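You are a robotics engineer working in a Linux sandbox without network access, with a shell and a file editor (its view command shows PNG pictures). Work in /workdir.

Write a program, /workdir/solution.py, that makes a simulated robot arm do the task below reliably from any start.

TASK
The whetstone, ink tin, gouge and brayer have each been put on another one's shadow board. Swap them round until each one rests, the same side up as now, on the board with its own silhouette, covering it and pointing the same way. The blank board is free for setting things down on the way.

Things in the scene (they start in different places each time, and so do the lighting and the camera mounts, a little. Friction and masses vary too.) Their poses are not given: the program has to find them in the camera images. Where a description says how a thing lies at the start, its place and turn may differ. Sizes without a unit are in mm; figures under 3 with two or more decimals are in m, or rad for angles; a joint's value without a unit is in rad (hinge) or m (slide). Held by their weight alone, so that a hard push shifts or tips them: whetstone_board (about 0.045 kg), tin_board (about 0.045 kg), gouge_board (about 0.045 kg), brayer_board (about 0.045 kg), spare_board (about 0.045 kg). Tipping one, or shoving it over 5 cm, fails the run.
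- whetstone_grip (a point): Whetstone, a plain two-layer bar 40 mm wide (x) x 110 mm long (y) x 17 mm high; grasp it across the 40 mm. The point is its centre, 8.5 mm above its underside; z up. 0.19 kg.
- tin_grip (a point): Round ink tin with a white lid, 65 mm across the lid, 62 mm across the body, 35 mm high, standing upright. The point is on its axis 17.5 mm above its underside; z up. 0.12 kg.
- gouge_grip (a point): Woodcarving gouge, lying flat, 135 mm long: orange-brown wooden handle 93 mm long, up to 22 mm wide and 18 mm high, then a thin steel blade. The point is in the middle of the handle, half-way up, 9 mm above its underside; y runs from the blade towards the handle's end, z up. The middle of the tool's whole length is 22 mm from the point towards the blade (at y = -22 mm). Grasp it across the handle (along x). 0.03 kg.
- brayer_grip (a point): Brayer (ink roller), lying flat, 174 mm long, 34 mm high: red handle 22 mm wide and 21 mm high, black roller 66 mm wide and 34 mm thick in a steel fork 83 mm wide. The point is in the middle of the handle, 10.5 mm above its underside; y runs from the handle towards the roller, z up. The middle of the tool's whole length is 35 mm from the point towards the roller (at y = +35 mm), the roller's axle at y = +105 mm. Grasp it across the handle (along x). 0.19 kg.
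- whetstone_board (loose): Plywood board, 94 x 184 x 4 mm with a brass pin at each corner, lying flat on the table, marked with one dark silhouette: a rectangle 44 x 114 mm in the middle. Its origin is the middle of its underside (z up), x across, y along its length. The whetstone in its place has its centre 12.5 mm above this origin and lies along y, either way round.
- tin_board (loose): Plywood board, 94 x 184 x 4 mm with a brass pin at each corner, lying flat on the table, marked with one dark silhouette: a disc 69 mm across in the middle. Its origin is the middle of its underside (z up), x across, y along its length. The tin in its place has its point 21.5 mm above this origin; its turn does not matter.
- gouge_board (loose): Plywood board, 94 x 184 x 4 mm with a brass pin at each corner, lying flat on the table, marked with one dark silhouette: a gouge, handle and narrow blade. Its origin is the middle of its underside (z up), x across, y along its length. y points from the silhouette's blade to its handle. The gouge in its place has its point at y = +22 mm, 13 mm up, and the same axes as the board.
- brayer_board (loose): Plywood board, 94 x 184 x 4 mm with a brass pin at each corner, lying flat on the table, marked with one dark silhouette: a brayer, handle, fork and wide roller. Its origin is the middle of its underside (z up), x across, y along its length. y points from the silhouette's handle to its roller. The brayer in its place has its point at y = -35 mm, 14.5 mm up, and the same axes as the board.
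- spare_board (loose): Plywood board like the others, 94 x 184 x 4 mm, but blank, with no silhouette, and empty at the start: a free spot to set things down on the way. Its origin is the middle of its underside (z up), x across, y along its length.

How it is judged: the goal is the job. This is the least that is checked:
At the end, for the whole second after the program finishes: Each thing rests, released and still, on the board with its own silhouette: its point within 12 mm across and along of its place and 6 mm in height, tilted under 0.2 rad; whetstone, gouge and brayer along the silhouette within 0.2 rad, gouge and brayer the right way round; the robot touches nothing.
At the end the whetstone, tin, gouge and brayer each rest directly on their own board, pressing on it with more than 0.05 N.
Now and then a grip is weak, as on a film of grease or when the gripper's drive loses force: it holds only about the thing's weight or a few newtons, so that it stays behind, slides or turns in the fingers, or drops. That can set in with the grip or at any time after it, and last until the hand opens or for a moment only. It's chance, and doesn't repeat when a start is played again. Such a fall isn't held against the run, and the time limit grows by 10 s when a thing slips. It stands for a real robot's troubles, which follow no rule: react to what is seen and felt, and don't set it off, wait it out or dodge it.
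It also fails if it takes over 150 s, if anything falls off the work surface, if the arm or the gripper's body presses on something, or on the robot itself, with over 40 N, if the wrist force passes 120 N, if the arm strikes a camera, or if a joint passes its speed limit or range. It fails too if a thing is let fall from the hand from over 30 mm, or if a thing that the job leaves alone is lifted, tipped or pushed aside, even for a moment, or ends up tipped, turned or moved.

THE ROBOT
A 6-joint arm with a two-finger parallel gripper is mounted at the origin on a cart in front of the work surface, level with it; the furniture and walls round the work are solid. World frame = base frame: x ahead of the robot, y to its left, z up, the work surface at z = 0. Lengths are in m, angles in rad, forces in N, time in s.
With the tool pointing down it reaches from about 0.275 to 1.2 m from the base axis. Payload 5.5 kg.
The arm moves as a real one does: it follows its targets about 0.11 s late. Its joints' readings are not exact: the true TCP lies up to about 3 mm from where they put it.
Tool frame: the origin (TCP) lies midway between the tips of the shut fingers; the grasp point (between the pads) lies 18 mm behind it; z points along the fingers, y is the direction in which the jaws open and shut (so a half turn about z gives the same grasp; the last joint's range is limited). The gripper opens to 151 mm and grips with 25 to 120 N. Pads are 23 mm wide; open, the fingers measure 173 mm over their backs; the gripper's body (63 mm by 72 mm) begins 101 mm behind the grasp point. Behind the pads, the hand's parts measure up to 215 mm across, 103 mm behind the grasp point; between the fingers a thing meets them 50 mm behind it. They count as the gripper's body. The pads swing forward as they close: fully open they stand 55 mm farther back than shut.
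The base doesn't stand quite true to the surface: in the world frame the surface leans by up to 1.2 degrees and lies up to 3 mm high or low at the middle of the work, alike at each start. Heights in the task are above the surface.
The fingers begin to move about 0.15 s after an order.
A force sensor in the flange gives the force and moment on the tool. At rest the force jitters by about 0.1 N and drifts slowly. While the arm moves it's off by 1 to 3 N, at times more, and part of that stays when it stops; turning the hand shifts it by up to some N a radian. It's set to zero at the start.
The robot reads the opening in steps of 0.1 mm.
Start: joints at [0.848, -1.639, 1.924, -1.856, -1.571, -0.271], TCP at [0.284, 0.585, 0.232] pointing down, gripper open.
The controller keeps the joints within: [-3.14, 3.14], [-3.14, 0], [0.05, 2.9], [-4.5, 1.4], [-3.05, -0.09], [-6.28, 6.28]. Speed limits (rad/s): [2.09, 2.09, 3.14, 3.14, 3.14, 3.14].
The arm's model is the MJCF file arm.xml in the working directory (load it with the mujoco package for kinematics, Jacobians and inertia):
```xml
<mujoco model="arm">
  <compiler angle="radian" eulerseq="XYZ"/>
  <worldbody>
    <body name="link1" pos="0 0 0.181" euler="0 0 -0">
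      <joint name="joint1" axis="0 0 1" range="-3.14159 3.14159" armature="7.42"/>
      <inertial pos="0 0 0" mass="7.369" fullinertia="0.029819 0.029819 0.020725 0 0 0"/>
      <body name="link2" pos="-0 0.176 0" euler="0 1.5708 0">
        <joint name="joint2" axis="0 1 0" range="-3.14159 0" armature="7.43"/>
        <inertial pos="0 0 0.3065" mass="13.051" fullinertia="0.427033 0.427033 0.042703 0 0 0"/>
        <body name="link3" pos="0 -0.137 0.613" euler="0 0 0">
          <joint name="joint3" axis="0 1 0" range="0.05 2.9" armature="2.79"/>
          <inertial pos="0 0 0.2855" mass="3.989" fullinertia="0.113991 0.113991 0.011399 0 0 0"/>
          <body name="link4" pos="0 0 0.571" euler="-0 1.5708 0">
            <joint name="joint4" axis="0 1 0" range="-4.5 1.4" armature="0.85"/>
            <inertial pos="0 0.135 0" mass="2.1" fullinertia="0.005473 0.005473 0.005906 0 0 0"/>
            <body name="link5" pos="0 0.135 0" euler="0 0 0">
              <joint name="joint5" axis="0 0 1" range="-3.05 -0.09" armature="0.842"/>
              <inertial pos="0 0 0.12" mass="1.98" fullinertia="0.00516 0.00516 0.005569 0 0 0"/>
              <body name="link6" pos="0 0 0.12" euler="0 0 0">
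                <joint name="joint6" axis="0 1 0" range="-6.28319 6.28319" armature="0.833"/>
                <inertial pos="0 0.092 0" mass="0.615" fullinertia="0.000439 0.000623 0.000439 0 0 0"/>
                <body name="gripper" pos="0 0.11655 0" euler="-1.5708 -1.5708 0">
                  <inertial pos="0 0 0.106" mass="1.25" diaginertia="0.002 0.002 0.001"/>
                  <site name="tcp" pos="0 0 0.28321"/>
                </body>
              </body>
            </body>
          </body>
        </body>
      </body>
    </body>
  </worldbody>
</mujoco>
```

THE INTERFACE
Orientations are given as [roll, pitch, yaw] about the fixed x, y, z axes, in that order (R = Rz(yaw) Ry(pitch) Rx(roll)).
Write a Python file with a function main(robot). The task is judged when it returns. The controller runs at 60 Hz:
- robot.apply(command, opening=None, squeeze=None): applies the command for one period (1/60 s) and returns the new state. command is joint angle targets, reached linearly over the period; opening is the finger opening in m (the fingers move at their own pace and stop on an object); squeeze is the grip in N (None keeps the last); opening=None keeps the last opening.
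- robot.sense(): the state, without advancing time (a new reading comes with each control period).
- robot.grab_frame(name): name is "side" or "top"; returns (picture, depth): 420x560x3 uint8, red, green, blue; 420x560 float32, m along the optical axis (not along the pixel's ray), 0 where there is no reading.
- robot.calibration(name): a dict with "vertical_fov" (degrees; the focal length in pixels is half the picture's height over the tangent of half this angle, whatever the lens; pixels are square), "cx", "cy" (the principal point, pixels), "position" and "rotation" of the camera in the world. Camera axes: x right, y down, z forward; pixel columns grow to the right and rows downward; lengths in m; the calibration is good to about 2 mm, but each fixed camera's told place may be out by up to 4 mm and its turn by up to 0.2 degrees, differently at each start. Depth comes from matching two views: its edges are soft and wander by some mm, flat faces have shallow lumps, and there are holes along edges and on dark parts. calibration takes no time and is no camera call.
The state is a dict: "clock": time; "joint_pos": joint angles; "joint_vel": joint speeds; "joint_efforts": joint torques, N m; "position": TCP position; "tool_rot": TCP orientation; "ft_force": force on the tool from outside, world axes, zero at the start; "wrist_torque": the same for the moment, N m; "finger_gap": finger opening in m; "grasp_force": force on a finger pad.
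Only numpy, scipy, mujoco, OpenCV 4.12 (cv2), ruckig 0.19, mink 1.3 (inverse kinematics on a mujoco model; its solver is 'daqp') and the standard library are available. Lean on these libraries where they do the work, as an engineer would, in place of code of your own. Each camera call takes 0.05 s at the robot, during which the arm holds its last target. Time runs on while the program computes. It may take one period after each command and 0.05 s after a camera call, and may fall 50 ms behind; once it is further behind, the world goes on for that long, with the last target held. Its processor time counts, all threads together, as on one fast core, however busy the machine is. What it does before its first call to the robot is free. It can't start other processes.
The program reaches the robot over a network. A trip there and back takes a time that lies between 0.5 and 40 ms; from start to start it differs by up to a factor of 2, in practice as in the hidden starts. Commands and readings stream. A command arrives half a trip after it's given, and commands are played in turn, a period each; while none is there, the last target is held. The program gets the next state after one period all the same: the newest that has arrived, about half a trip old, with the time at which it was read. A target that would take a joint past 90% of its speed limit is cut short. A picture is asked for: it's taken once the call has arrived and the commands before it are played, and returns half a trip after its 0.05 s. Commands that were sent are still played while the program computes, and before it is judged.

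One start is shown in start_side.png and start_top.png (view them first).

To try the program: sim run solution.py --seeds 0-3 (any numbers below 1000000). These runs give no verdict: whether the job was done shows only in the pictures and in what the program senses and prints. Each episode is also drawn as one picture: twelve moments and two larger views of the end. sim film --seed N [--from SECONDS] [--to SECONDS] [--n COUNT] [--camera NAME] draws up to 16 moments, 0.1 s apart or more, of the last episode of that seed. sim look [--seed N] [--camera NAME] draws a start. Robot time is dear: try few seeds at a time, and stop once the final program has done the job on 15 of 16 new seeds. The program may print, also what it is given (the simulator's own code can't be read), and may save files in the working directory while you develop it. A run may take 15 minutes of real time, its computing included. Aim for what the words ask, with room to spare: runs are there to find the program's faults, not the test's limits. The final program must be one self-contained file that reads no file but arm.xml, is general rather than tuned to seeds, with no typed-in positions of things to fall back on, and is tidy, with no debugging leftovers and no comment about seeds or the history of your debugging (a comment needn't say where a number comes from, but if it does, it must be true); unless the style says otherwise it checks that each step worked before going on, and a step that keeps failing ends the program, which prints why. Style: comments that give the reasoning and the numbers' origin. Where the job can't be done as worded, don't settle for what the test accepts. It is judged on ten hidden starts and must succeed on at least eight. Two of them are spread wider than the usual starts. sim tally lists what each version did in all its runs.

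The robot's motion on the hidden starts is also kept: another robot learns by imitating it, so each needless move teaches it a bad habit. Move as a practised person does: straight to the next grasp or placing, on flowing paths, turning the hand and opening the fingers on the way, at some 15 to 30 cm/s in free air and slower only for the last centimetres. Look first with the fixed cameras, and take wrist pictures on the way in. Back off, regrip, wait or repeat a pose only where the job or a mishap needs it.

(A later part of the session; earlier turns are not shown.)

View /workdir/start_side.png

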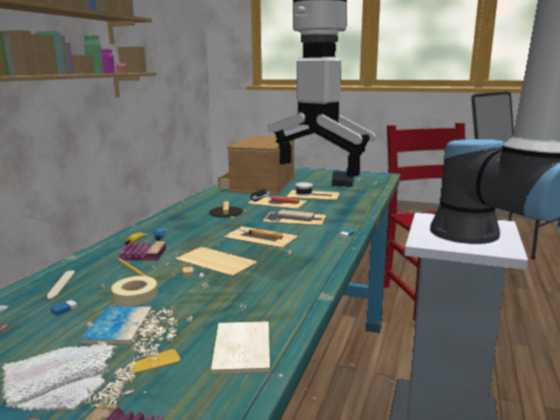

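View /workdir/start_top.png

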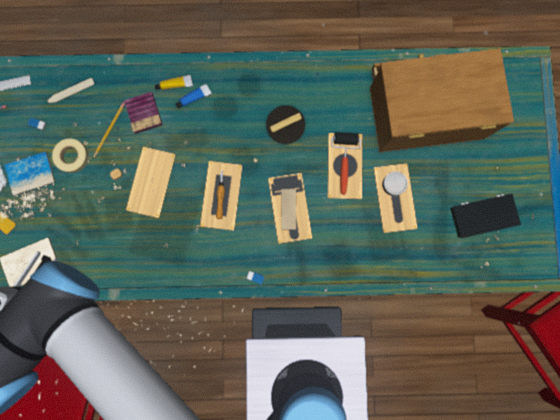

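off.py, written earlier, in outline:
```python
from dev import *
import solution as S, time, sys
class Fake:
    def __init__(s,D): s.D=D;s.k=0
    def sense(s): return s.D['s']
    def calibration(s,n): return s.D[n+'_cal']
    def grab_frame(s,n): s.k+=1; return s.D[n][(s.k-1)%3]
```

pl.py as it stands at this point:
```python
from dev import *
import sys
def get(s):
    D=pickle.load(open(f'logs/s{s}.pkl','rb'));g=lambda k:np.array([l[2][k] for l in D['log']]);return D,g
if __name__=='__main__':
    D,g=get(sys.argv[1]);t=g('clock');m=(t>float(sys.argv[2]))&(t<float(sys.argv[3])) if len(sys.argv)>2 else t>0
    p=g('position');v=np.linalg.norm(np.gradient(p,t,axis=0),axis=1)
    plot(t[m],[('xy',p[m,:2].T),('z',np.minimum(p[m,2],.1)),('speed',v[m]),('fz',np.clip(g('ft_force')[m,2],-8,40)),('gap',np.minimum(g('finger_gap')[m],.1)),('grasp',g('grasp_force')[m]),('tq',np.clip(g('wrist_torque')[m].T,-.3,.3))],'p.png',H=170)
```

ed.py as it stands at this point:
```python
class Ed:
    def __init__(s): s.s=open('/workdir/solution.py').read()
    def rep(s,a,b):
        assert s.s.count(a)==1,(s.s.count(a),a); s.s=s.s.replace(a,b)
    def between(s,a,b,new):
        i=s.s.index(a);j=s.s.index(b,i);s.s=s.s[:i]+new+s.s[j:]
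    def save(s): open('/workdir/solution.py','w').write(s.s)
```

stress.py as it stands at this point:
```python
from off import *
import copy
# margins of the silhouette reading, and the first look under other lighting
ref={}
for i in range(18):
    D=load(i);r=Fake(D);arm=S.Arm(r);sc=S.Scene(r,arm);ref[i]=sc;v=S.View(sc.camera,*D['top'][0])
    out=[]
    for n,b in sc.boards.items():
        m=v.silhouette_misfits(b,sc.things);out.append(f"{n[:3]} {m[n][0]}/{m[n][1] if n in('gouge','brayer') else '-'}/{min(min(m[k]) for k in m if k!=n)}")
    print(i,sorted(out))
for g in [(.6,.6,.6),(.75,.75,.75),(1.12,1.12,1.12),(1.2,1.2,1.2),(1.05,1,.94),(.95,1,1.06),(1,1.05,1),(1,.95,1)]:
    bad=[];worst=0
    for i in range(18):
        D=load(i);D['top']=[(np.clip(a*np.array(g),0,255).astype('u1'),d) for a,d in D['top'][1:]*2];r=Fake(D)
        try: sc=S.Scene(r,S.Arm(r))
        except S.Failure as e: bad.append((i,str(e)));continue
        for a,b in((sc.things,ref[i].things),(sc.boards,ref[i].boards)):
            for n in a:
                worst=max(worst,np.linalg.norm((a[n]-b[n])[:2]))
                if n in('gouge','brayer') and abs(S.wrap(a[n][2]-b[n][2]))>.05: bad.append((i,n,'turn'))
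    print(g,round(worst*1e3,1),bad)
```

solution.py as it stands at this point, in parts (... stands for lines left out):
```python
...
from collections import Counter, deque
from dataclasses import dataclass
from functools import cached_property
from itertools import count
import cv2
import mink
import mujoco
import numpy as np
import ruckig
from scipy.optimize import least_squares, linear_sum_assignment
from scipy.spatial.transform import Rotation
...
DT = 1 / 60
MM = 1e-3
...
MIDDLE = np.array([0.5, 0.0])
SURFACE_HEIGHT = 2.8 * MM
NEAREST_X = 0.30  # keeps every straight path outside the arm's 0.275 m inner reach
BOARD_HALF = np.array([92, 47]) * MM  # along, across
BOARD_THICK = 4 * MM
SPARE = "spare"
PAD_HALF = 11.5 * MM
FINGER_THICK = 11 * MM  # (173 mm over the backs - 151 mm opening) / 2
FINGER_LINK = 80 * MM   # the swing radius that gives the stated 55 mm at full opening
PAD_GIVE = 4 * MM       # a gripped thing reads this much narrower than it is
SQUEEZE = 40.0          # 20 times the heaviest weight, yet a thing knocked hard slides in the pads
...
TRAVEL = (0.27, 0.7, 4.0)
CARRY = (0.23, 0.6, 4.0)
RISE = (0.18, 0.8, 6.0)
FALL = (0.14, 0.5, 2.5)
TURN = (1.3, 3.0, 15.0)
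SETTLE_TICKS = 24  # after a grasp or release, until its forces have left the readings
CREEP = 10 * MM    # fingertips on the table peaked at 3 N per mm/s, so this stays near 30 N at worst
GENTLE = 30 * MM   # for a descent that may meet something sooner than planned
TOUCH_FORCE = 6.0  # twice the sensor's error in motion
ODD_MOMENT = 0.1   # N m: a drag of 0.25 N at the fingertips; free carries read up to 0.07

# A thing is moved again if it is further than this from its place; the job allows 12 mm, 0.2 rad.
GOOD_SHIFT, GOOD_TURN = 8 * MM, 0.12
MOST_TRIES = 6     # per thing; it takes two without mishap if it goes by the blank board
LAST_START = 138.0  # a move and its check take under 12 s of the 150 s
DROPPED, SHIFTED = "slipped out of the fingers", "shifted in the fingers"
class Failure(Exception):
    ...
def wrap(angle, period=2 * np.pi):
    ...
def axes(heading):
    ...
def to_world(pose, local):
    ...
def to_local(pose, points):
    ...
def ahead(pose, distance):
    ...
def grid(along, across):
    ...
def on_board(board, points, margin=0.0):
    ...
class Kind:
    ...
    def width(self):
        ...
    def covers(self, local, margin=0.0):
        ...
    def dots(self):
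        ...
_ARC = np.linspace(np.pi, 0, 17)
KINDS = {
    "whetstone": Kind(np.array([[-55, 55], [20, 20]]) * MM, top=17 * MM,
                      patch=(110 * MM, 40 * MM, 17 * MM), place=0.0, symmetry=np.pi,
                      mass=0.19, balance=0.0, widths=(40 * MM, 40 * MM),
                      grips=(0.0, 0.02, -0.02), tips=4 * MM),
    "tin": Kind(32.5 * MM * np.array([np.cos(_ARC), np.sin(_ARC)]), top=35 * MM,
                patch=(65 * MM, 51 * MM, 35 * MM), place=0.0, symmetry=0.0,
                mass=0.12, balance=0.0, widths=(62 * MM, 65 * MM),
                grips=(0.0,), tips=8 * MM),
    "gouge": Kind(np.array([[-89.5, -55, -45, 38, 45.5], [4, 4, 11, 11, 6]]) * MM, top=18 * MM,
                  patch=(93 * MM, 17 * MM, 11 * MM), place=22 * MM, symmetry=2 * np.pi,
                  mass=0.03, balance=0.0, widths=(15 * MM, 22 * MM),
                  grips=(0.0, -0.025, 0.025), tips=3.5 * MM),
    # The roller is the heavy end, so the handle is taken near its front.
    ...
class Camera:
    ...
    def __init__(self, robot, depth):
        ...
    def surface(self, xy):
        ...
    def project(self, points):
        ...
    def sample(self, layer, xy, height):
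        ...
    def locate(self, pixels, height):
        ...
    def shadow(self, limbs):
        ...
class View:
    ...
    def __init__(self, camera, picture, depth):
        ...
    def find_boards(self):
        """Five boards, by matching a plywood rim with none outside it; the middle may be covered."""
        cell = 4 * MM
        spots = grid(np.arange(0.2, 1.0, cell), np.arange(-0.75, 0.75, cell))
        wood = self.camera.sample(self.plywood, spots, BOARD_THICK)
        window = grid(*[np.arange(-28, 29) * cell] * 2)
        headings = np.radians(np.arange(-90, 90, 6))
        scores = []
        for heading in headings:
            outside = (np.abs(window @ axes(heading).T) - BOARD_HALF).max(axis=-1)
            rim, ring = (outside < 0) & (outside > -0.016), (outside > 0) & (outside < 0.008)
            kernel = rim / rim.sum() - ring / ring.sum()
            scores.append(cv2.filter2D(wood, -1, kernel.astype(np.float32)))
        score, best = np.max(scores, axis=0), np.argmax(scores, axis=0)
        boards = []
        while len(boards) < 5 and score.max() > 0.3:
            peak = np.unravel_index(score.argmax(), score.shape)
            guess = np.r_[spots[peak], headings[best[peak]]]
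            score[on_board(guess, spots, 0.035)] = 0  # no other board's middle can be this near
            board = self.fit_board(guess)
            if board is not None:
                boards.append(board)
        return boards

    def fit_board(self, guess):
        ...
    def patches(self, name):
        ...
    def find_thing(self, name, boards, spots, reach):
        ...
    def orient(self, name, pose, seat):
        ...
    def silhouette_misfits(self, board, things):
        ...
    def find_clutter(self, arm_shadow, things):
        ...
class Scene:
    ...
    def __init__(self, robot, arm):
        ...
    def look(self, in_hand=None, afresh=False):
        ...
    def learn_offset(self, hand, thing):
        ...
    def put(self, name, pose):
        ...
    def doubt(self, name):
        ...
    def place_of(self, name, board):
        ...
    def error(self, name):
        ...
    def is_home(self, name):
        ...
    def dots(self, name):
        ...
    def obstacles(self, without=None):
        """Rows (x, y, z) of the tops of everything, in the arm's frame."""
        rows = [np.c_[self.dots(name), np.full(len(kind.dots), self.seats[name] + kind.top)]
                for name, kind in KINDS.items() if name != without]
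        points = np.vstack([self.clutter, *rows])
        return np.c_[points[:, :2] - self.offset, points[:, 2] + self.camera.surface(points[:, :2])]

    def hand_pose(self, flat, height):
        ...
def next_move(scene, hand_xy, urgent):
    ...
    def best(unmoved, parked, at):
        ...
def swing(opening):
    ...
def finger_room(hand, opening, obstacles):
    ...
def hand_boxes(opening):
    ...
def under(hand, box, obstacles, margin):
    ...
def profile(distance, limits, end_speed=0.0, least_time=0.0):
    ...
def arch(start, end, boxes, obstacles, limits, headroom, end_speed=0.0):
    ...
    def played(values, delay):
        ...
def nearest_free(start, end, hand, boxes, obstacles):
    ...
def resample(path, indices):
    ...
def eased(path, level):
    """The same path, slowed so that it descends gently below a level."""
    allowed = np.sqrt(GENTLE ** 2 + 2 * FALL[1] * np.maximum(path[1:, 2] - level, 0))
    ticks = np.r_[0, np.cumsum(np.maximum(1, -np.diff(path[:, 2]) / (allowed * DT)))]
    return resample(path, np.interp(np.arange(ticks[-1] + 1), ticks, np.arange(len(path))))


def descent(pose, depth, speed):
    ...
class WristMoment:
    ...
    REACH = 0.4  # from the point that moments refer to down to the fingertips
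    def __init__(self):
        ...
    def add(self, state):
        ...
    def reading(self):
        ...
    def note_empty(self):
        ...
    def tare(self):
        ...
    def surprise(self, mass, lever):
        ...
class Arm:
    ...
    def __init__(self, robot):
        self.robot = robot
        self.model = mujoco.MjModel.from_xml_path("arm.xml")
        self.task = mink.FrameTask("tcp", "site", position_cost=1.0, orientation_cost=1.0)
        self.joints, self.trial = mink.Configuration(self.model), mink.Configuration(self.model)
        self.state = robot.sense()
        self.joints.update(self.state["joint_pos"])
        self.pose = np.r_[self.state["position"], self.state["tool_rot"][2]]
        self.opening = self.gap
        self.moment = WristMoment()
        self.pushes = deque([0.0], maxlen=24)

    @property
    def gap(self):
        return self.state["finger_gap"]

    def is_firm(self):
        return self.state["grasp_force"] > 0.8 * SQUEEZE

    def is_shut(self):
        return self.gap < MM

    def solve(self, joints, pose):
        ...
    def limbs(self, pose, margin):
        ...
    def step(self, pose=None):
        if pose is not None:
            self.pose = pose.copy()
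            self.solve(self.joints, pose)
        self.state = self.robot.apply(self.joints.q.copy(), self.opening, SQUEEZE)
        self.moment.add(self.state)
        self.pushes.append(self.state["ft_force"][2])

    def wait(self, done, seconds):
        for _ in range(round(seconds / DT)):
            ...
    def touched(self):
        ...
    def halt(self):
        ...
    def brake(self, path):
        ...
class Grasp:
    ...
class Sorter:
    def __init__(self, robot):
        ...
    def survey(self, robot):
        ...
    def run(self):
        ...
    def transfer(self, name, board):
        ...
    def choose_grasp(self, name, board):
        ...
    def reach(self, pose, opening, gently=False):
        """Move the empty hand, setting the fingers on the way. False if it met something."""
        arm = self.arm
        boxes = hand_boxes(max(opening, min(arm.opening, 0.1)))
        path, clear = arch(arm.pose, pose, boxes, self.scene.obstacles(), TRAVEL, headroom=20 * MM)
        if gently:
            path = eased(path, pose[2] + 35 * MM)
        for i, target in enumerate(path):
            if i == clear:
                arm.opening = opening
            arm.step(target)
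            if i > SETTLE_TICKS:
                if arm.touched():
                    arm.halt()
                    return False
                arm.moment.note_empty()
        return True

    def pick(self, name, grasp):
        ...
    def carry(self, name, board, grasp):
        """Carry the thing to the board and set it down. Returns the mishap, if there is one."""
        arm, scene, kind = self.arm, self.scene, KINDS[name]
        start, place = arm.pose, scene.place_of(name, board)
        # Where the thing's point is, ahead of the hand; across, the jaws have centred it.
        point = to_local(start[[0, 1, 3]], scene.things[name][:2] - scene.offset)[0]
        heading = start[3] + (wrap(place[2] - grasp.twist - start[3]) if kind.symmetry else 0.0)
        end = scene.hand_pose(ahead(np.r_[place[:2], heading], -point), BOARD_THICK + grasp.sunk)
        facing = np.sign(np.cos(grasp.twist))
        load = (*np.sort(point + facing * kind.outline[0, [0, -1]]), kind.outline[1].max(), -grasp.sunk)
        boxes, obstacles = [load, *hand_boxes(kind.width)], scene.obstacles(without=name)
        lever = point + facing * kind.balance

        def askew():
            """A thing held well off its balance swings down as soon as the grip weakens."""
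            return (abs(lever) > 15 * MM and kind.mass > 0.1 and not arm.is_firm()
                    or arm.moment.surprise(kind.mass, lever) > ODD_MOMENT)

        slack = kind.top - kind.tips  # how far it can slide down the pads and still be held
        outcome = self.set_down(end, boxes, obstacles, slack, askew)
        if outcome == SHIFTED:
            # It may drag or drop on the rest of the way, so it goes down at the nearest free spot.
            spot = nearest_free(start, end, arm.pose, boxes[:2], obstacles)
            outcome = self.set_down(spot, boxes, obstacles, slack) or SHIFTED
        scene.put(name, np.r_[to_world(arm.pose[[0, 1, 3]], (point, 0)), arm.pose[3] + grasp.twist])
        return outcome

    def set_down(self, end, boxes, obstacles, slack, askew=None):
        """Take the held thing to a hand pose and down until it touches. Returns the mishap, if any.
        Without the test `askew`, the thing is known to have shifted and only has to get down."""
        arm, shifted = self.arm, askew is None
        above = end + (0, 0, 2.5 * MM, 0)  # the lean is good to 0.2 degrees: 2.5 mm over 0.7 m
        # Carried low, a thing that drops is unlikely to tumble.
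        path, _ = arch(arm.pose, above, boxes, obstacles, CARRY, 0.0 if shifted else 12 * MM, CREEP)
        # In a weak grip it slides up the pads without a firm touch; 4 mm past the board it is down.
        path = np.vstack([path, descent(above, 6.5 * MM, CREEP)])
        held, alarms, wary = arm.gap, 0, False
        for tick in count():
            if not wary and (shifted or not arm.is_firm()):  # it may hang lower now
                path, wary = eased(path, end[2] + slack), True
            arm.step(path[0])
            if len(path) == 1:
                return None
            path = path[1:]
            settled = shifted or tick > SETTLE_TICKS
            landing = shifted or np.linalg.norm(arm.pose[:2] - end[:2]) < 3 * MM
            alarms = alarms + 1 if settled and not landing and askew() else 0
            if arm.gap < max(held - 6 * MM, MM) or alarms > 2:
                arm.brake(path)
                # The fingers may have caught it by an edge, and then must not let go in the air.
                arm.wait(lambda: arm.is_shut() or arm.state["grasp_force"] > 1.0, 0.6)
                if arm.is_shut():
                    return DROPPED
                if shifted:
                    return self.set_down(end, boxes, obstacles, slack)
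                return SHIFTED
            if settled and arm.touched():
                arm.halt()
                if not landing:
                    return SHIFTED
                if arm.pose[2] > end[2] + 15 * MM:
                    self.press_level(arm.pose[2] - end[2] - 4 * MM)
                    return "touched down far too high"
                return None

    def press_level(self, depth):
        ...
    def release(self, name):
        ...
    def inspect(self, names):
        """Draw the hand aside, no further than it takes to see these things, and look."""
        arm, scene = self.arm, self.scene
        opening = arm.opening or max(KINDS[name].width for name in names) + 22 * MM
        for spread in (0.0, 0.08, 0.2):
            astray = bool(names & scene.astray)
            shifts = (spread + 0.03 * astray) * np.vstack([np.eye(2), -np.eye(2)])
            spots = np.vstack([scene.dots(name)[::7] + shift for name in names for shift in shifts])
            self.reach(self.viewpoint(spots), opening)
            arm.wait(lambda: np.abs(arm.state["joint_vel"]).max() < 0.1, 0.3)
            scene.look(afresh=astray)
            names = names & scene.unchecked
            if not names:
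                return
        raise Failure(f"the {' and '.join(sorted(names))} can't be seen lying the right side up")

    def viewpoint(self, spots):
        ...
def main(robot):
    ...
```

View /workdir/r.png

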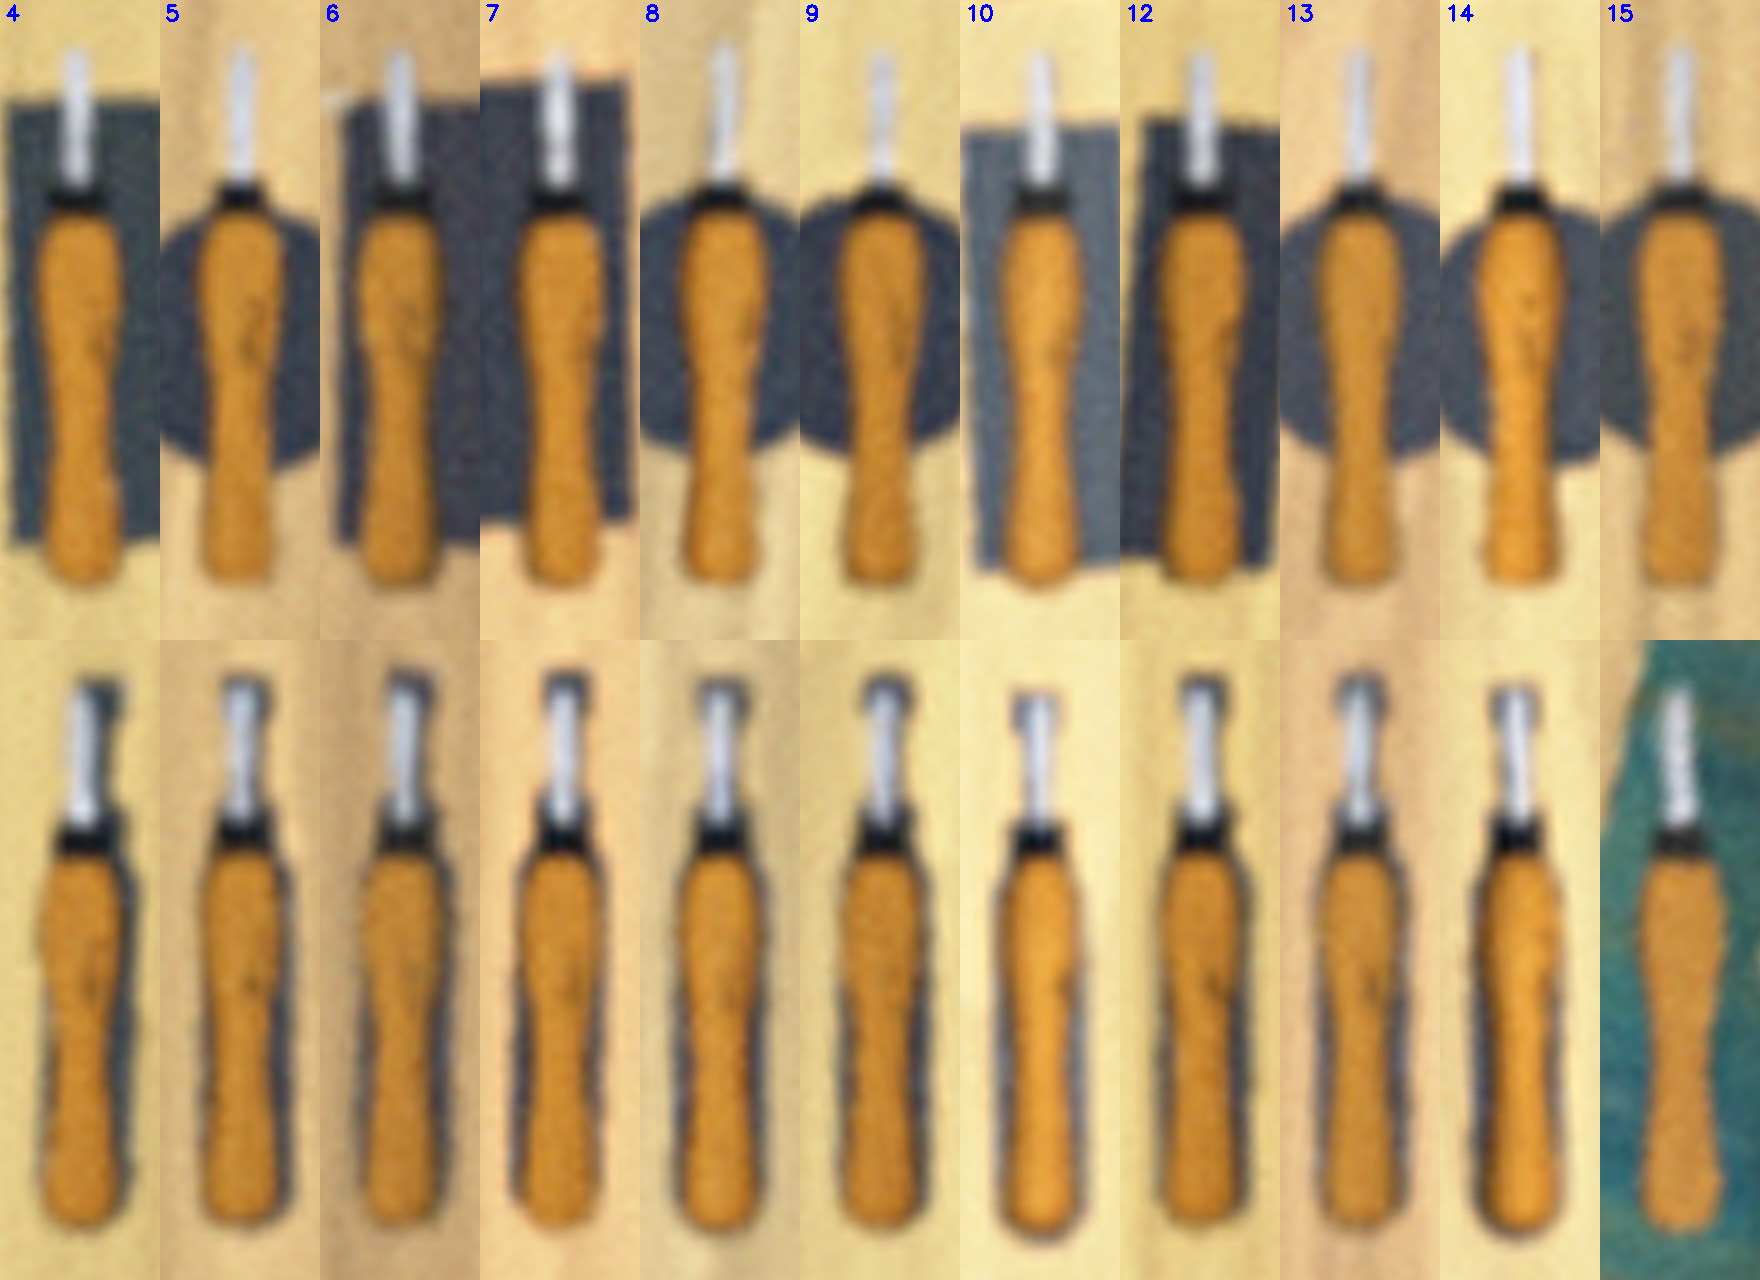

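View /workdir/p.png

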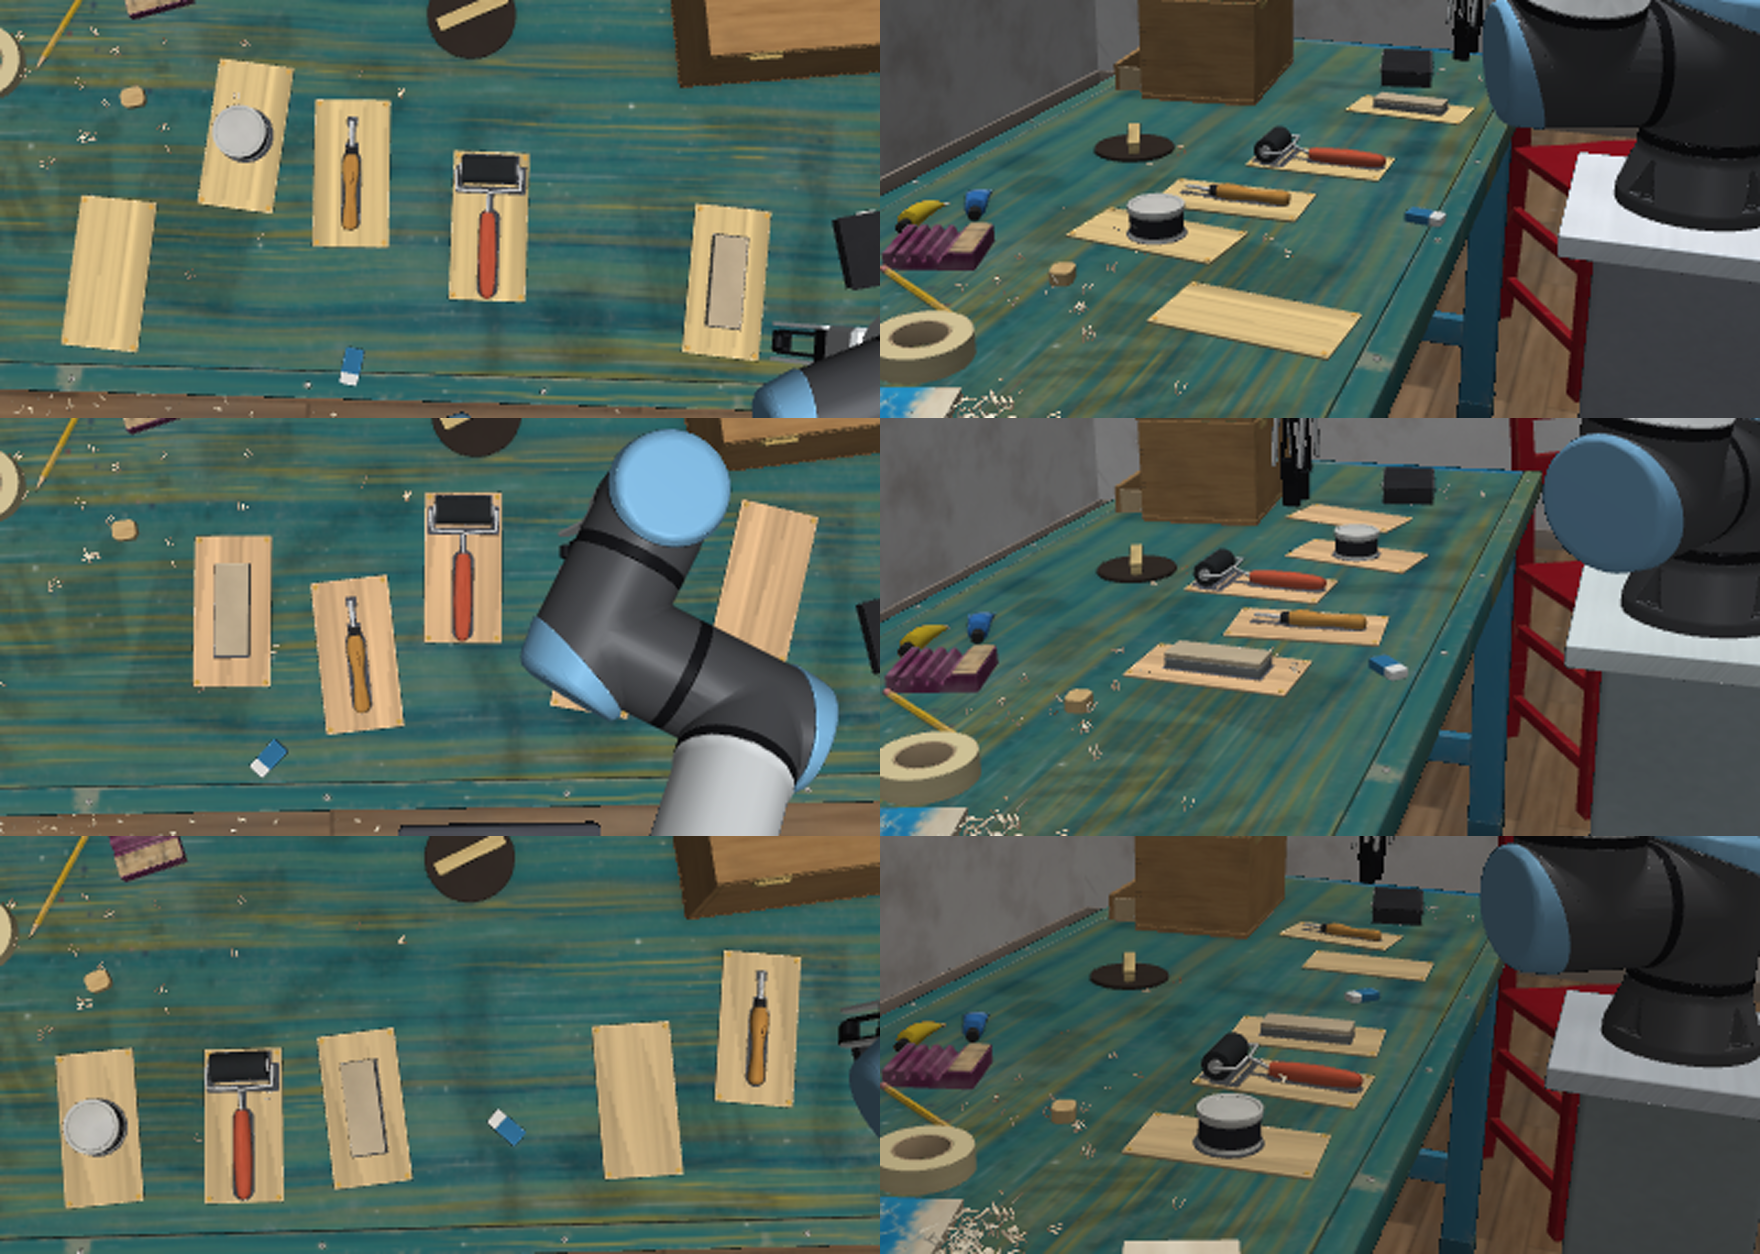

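```bash
cd /workdir; python - <<'E'
from off import *
from pl import get
ims=[]
for i,g in((12,(1.05,1,.94)),(3,(1,.95,1))):
    D=load(i);a,d=D['top'][1];a=np.clip(a*np.array(g),0,255).astype('u1');c=S.Camera(Fake(D),d);v=S.View(c,a,d)
    f=S.View.fit_board
    def h(self,gs):
        o=f(self,gs);print(i,gs,o);return o
    S.View.fit_board=h;v.find_boards();S.View.fit_board=f
    ims.append(np.hstack([a[...,::-1],np.dstack([v.plywood*255,v.table*120,v.hidden*255]).astype('u1')]))
cv2.imwrite('r.png',cv2.resize(np.vstack(ims),None,fx=1.5,fy=1.5))
for s in list(range(12)):
    D,g=get(s);t=g('clock');F=g('grasp_force');p=g('position')
    for e in D['ev']:
        if e[0]=='carry':
            m=np.flatnonzero((t>e[1])&(t<=e[2]));w=m[F[m]<35]
            if len(w): print(s,e[3][0],'onset %.2f of %.2f'%(t[w[0]]-e[1],e[2]-e[1]),'lift %.0f'%(1e3*(p[w[0],2]-p[m[0],2])),'dur %.2f'%(len(w)/60),'F',F[w][:24:4].round(0),e[4])
E
```

View /workdir/r.png

```text
12 [0.536 0.182 0.   ] [0.536 0.183 0.012]
12 [ 0.408  0.47  -0.105] [ 0.406  0.471 -0.118]
12 [ 0.416 -0.278 -0.105] [ 0.415 -0.277 -0.09 ]
12 [0.476 0.014 0.   ] [ 0.475  0.015 -0.009]
12 [ 0.54   0.322 -0.105] None
3 [0.504 0.114 0.   ] [0.505 0.114 0.025]
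3 [ 0.56  -0.13   0.209] [ 0.562 -0.129  0.185]
3 [0.408 0.438 0.   ] [0.408 0.437 0.006]
3 [ 0.4   -0.294 -0.105] None
3 [0.456 0.242 0.105] [0.455 0.242 0.133]
0 whetstone onset 0.23 of 0.60 lift 2 dur 0.38 F [20.  5.  0.  0.  0.  0.] slipped out of the fingers
2 tin onset 0.27 of 2.77 lift 4 dur 2.52 F [27. 18. 17. 17. 17. 17.] touched down at the wrong height
3 tin onset 0.27 of 3.42 lift 4 dur 3.17 F [29. 20. 19. 19. 19. 19.] touched down at the wrong height
5 tin onset 1.62 of 2.15 lift 1 dur 0.52 F [34.  9.  8.  8.  8.  8.] None
6 gouge onset 2.70 of 3.57 lift 22 dur 0.07 F [24.] None
7 tin onset 0.32 of 3.10 lift 8 dur 0.10 F [34. 10.] touched down too high
7 brayer onset 0.25 of 0.57 lift 3 dur 0.33 F [24.  1.  1.  0.  0.] slipped out of the fingers
9 gouge onset 0.25 of 0.57 lift 3 dur 0.33 F [23.  0.  0.  0.  0.] slipped out of the fingers
10 tin onset 0.23 of 3.10 lift 2 dur 0.08 F [34.  8.] None
10 whetstone onset 0.47 of 0.88 lift 30 dur 0.43 F [26. 24. 21.  0.  0.  0.] slipped out of the fingers
11 tin onset 0.55 of 2.32 lift 23 dur 1.73 F [35. 35. 35. 35. 35. 35.] None
```

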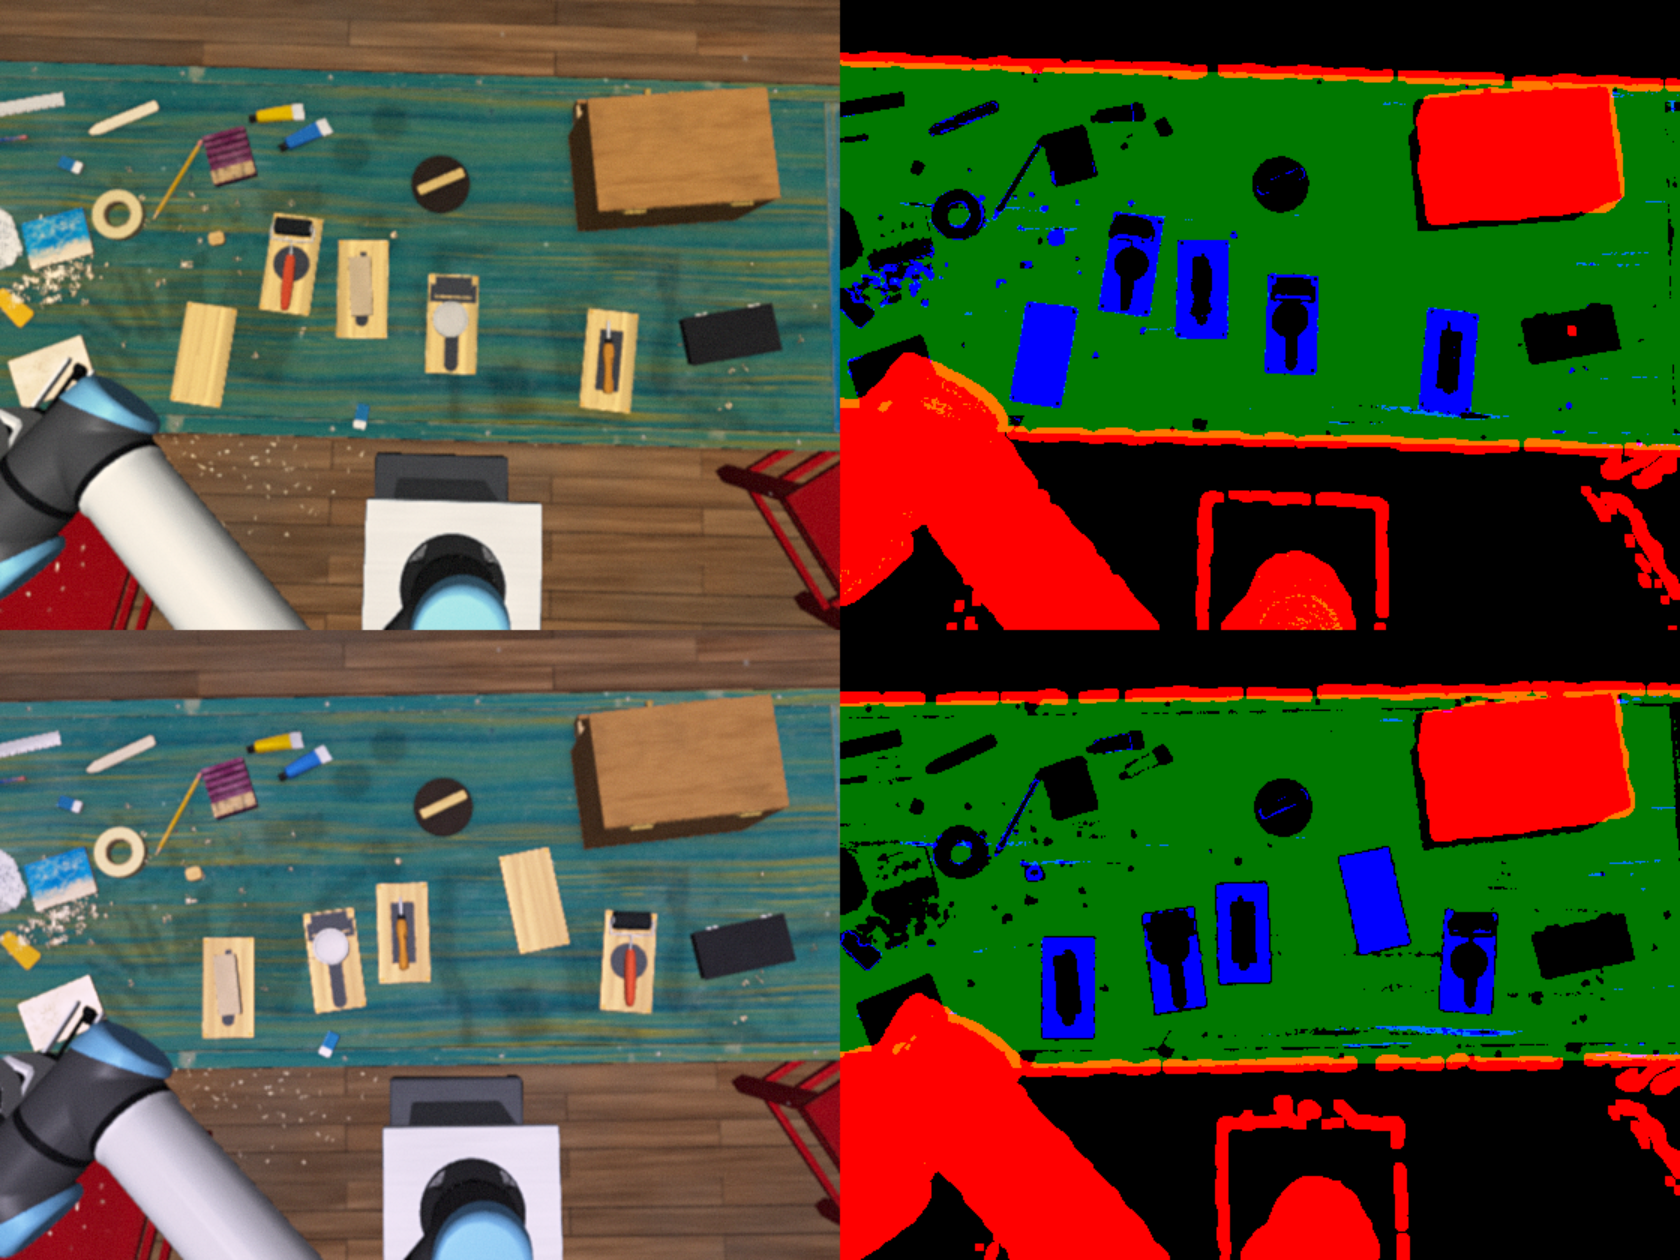

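```bash
cd /workdir; python - <<'E'
from ed import Ed
e=Ed();rep=e.rep
rep('''"""Five boards, by matching a plywood rim with none outside it; the middle may be covered."""''',
'''"""Up to five boards, by matching a plywood rim with table outside it."""''')
rep('''        wood = self.camera.sample(self.plywood, spots, BOARD_THICK)
''','''        # Ink and things cover parts of the rim, so what is neither plywood nor table counts in part.
        covered = (self.table == 0) & (np.abs(self.height) < 0.06)
        wood = self.camera.sample(np.maximum(self.plywood, 0.6 * covered), spots, BOARD_THICK)
''')
rep("score.max() > 0.3:","score.max() > 0.5:")
rep('''            board = self.fit_board(guess)
            if board is not None:
                boards.append(board)
''','''            for shift in (0.0, 0.02, -0.02):  # an overhanging roller can pull the match along
                board = self.fit_board(ahead(guess, shift))
                if board is not None:
                    boards.append(board)
                    break
''')
rep('''    """The same path, slowed so that it descends gently below a level."""''','''    """The same path, slowed so that it travels at a wary pace and descends gently below a level."""''')
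rep('''    ticks = np.r_[0, np.cumsum(np.maximum(1, -np.diff(path[:, 2]) / (allowed * DT)))]
''','''    steps = np.diff(path, axis=0) / DT
    stretch = np.maximum(-steps[:, 2] / allowed, np.hypot(steps[:, 0], steps[:, 1]) / WARY)
    ticks = np.r_[0, np.cumsum(np.maximum(1, stretch))]
''')
rep("GENTLE = 30 * MM ","WARY = 0.15        # in a weak grip: a thing that drops or drags at this pace does less harm\nGENTLE = 30 * MM ")
rep("> 0.8 * SQUEEZE","> 0.85 * SQUEEZE  # sound grips read 0.92 of it or more")
rep("""        self.pushes.append(self.state["ft_force"][2])
""","""        self.pushes.append(self.state["ft_force"][2])
        if self.feels_something():
            self.last_held = np.r_[self.state["position"][:2], self.state["tool_rot"][2]]
""")
rep("""    def is_firm(self):""","""    def feels_something(self):
        return self.state["grasp_force"] > 1.0 and not self.is_shut()

    def is_firm(self):""")
rep("""        self.pushes = deque([0.0], maxlen=24)
""","""        self.pushes = deque([0.0], maxlen=24)
        self.last_held = None  # the hand's flat pose when the pads last pressed on something
""")
rep('arm.is_shut() or arm.state["grasp_force"] > 1.0, 0.6)','arm.is_shut() or arm.feels_something(), 0.6)')
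rep("scene.put(name, np.r_[to_world(arm.pose[[0, 1, 3]], (point, 0)), arm.pose[3] + grasp.twist])","scene.put(name, ahead(arm.last_held, point) + (0, 0, grasp.twist))")
rep('''        rows = [np.c_[self.dots(name), np.full(len(kind.dots), self.seats[name] + kind.top)]
                for name, kind in KINDS.items() if name != without]
        points = np.vstack([self.clutter, *rows])
''','''        rows = [self.clutter]
        for name, kind in KINDS.items():
            if name != without:  # one that is astray may lie on top of the tallest other
                top = self.seats[name] + kind.top + 35 * MM * (name in self.astray)
                rows.append(np.c_[self.dots(name), np.full(len(kind.dots), top)])
        points = np.vstack(rows)
''')
rep("0.03 * astray","0.04 * astray")
rep('''        if gently:
            path = eased(path, pose[2] + 35 * MM)
''','''        if gently:
            path = np.vstack([path[:clear], eased(path[clear:], pose[2] + 35 * MM)])
''')
e.save()
E
python stress.py | tail -8
python - <<'E'
from off import *
import glob
# how far the coarse match is from the fit, and the weakest score of a true board
f=S.View.fit_board;res=[]
def h(self,gs):
    o=f(self,gs);res.append(np.nan if o is None else np.linalg.norm(o[:2]-gs[:2]));return o
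S.View.fit_board=h
for i in range(18):
    D=load(i)
    for a,d in D['top']:
        c=S.Camera(Fake(D),d);S.View(c,a,d).find_boards()
res=np.array(res);print(len(res),np.isnan(res).sum(),np.nanmax(res))
src=open('solution.py').read()
for th in (.6,.7,.75):
    ns={'__name__':'solution'};exec(src.replace('score.max() > 0.5',f'score.max() > {th}'),ns)
    print(th,[len(ns['View'](ns['Camera'](Fake(load(i)),load(i)['top'][0][1]),*load(i)['top'][0]).find_boards()) for i in range(18)])
ns={'__name__':'solution'};exec(src.replace('len(boards) < 5 and','len(boards) < 9 and'),ns)
print('no cap',[len(ns['View'](ns['Camera'](Fake(load(i)),load(i)['top'][0][1]),*load(i)['top'][0]).find_boards()) for i in range(18)])
E
```

```text
(0.6, 0.6, 0.6) 1.6 []
(0.75, 0.75, 0.75) 1.6 []
(1.12, 1.12, 1.12) 1.6 []
(1.2, 1.2, 1.2) 1.9 []
(1.05, 1, 0.94) 2.3 [(7, 'only 4 of the 5 boards were found')]
(0.95, 1, 1.06) 1.5 []
(1, 1.05, 1) 1.7 []
(1, 0.95, 1) 1.4 [(7, 'only 4 of the 5 boards were found')]
270 0 0.007089934557314939
0.6 [5, 5, 5, 5, 5, 5, 5, 4, 5, 5, 5, 5, 5, 4, 5, 5, 5, 5]
0.7 [2, 5, 3, 3, 4, 3, 3, 2, 3, 3, 3, 4, 4, 3, 4, 3, 3, 3]
0.75 [1, 4, 2, 2, 3, 2, 1, 2, 2, 3, 1, 2, 2, 1, 1, 2, 2, 2]
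no cap [5, 5, 5, 5, 5, 5, 5, 5, 5, 5, 5, 5, 5, 5, 5, 5, 5, 5]
```

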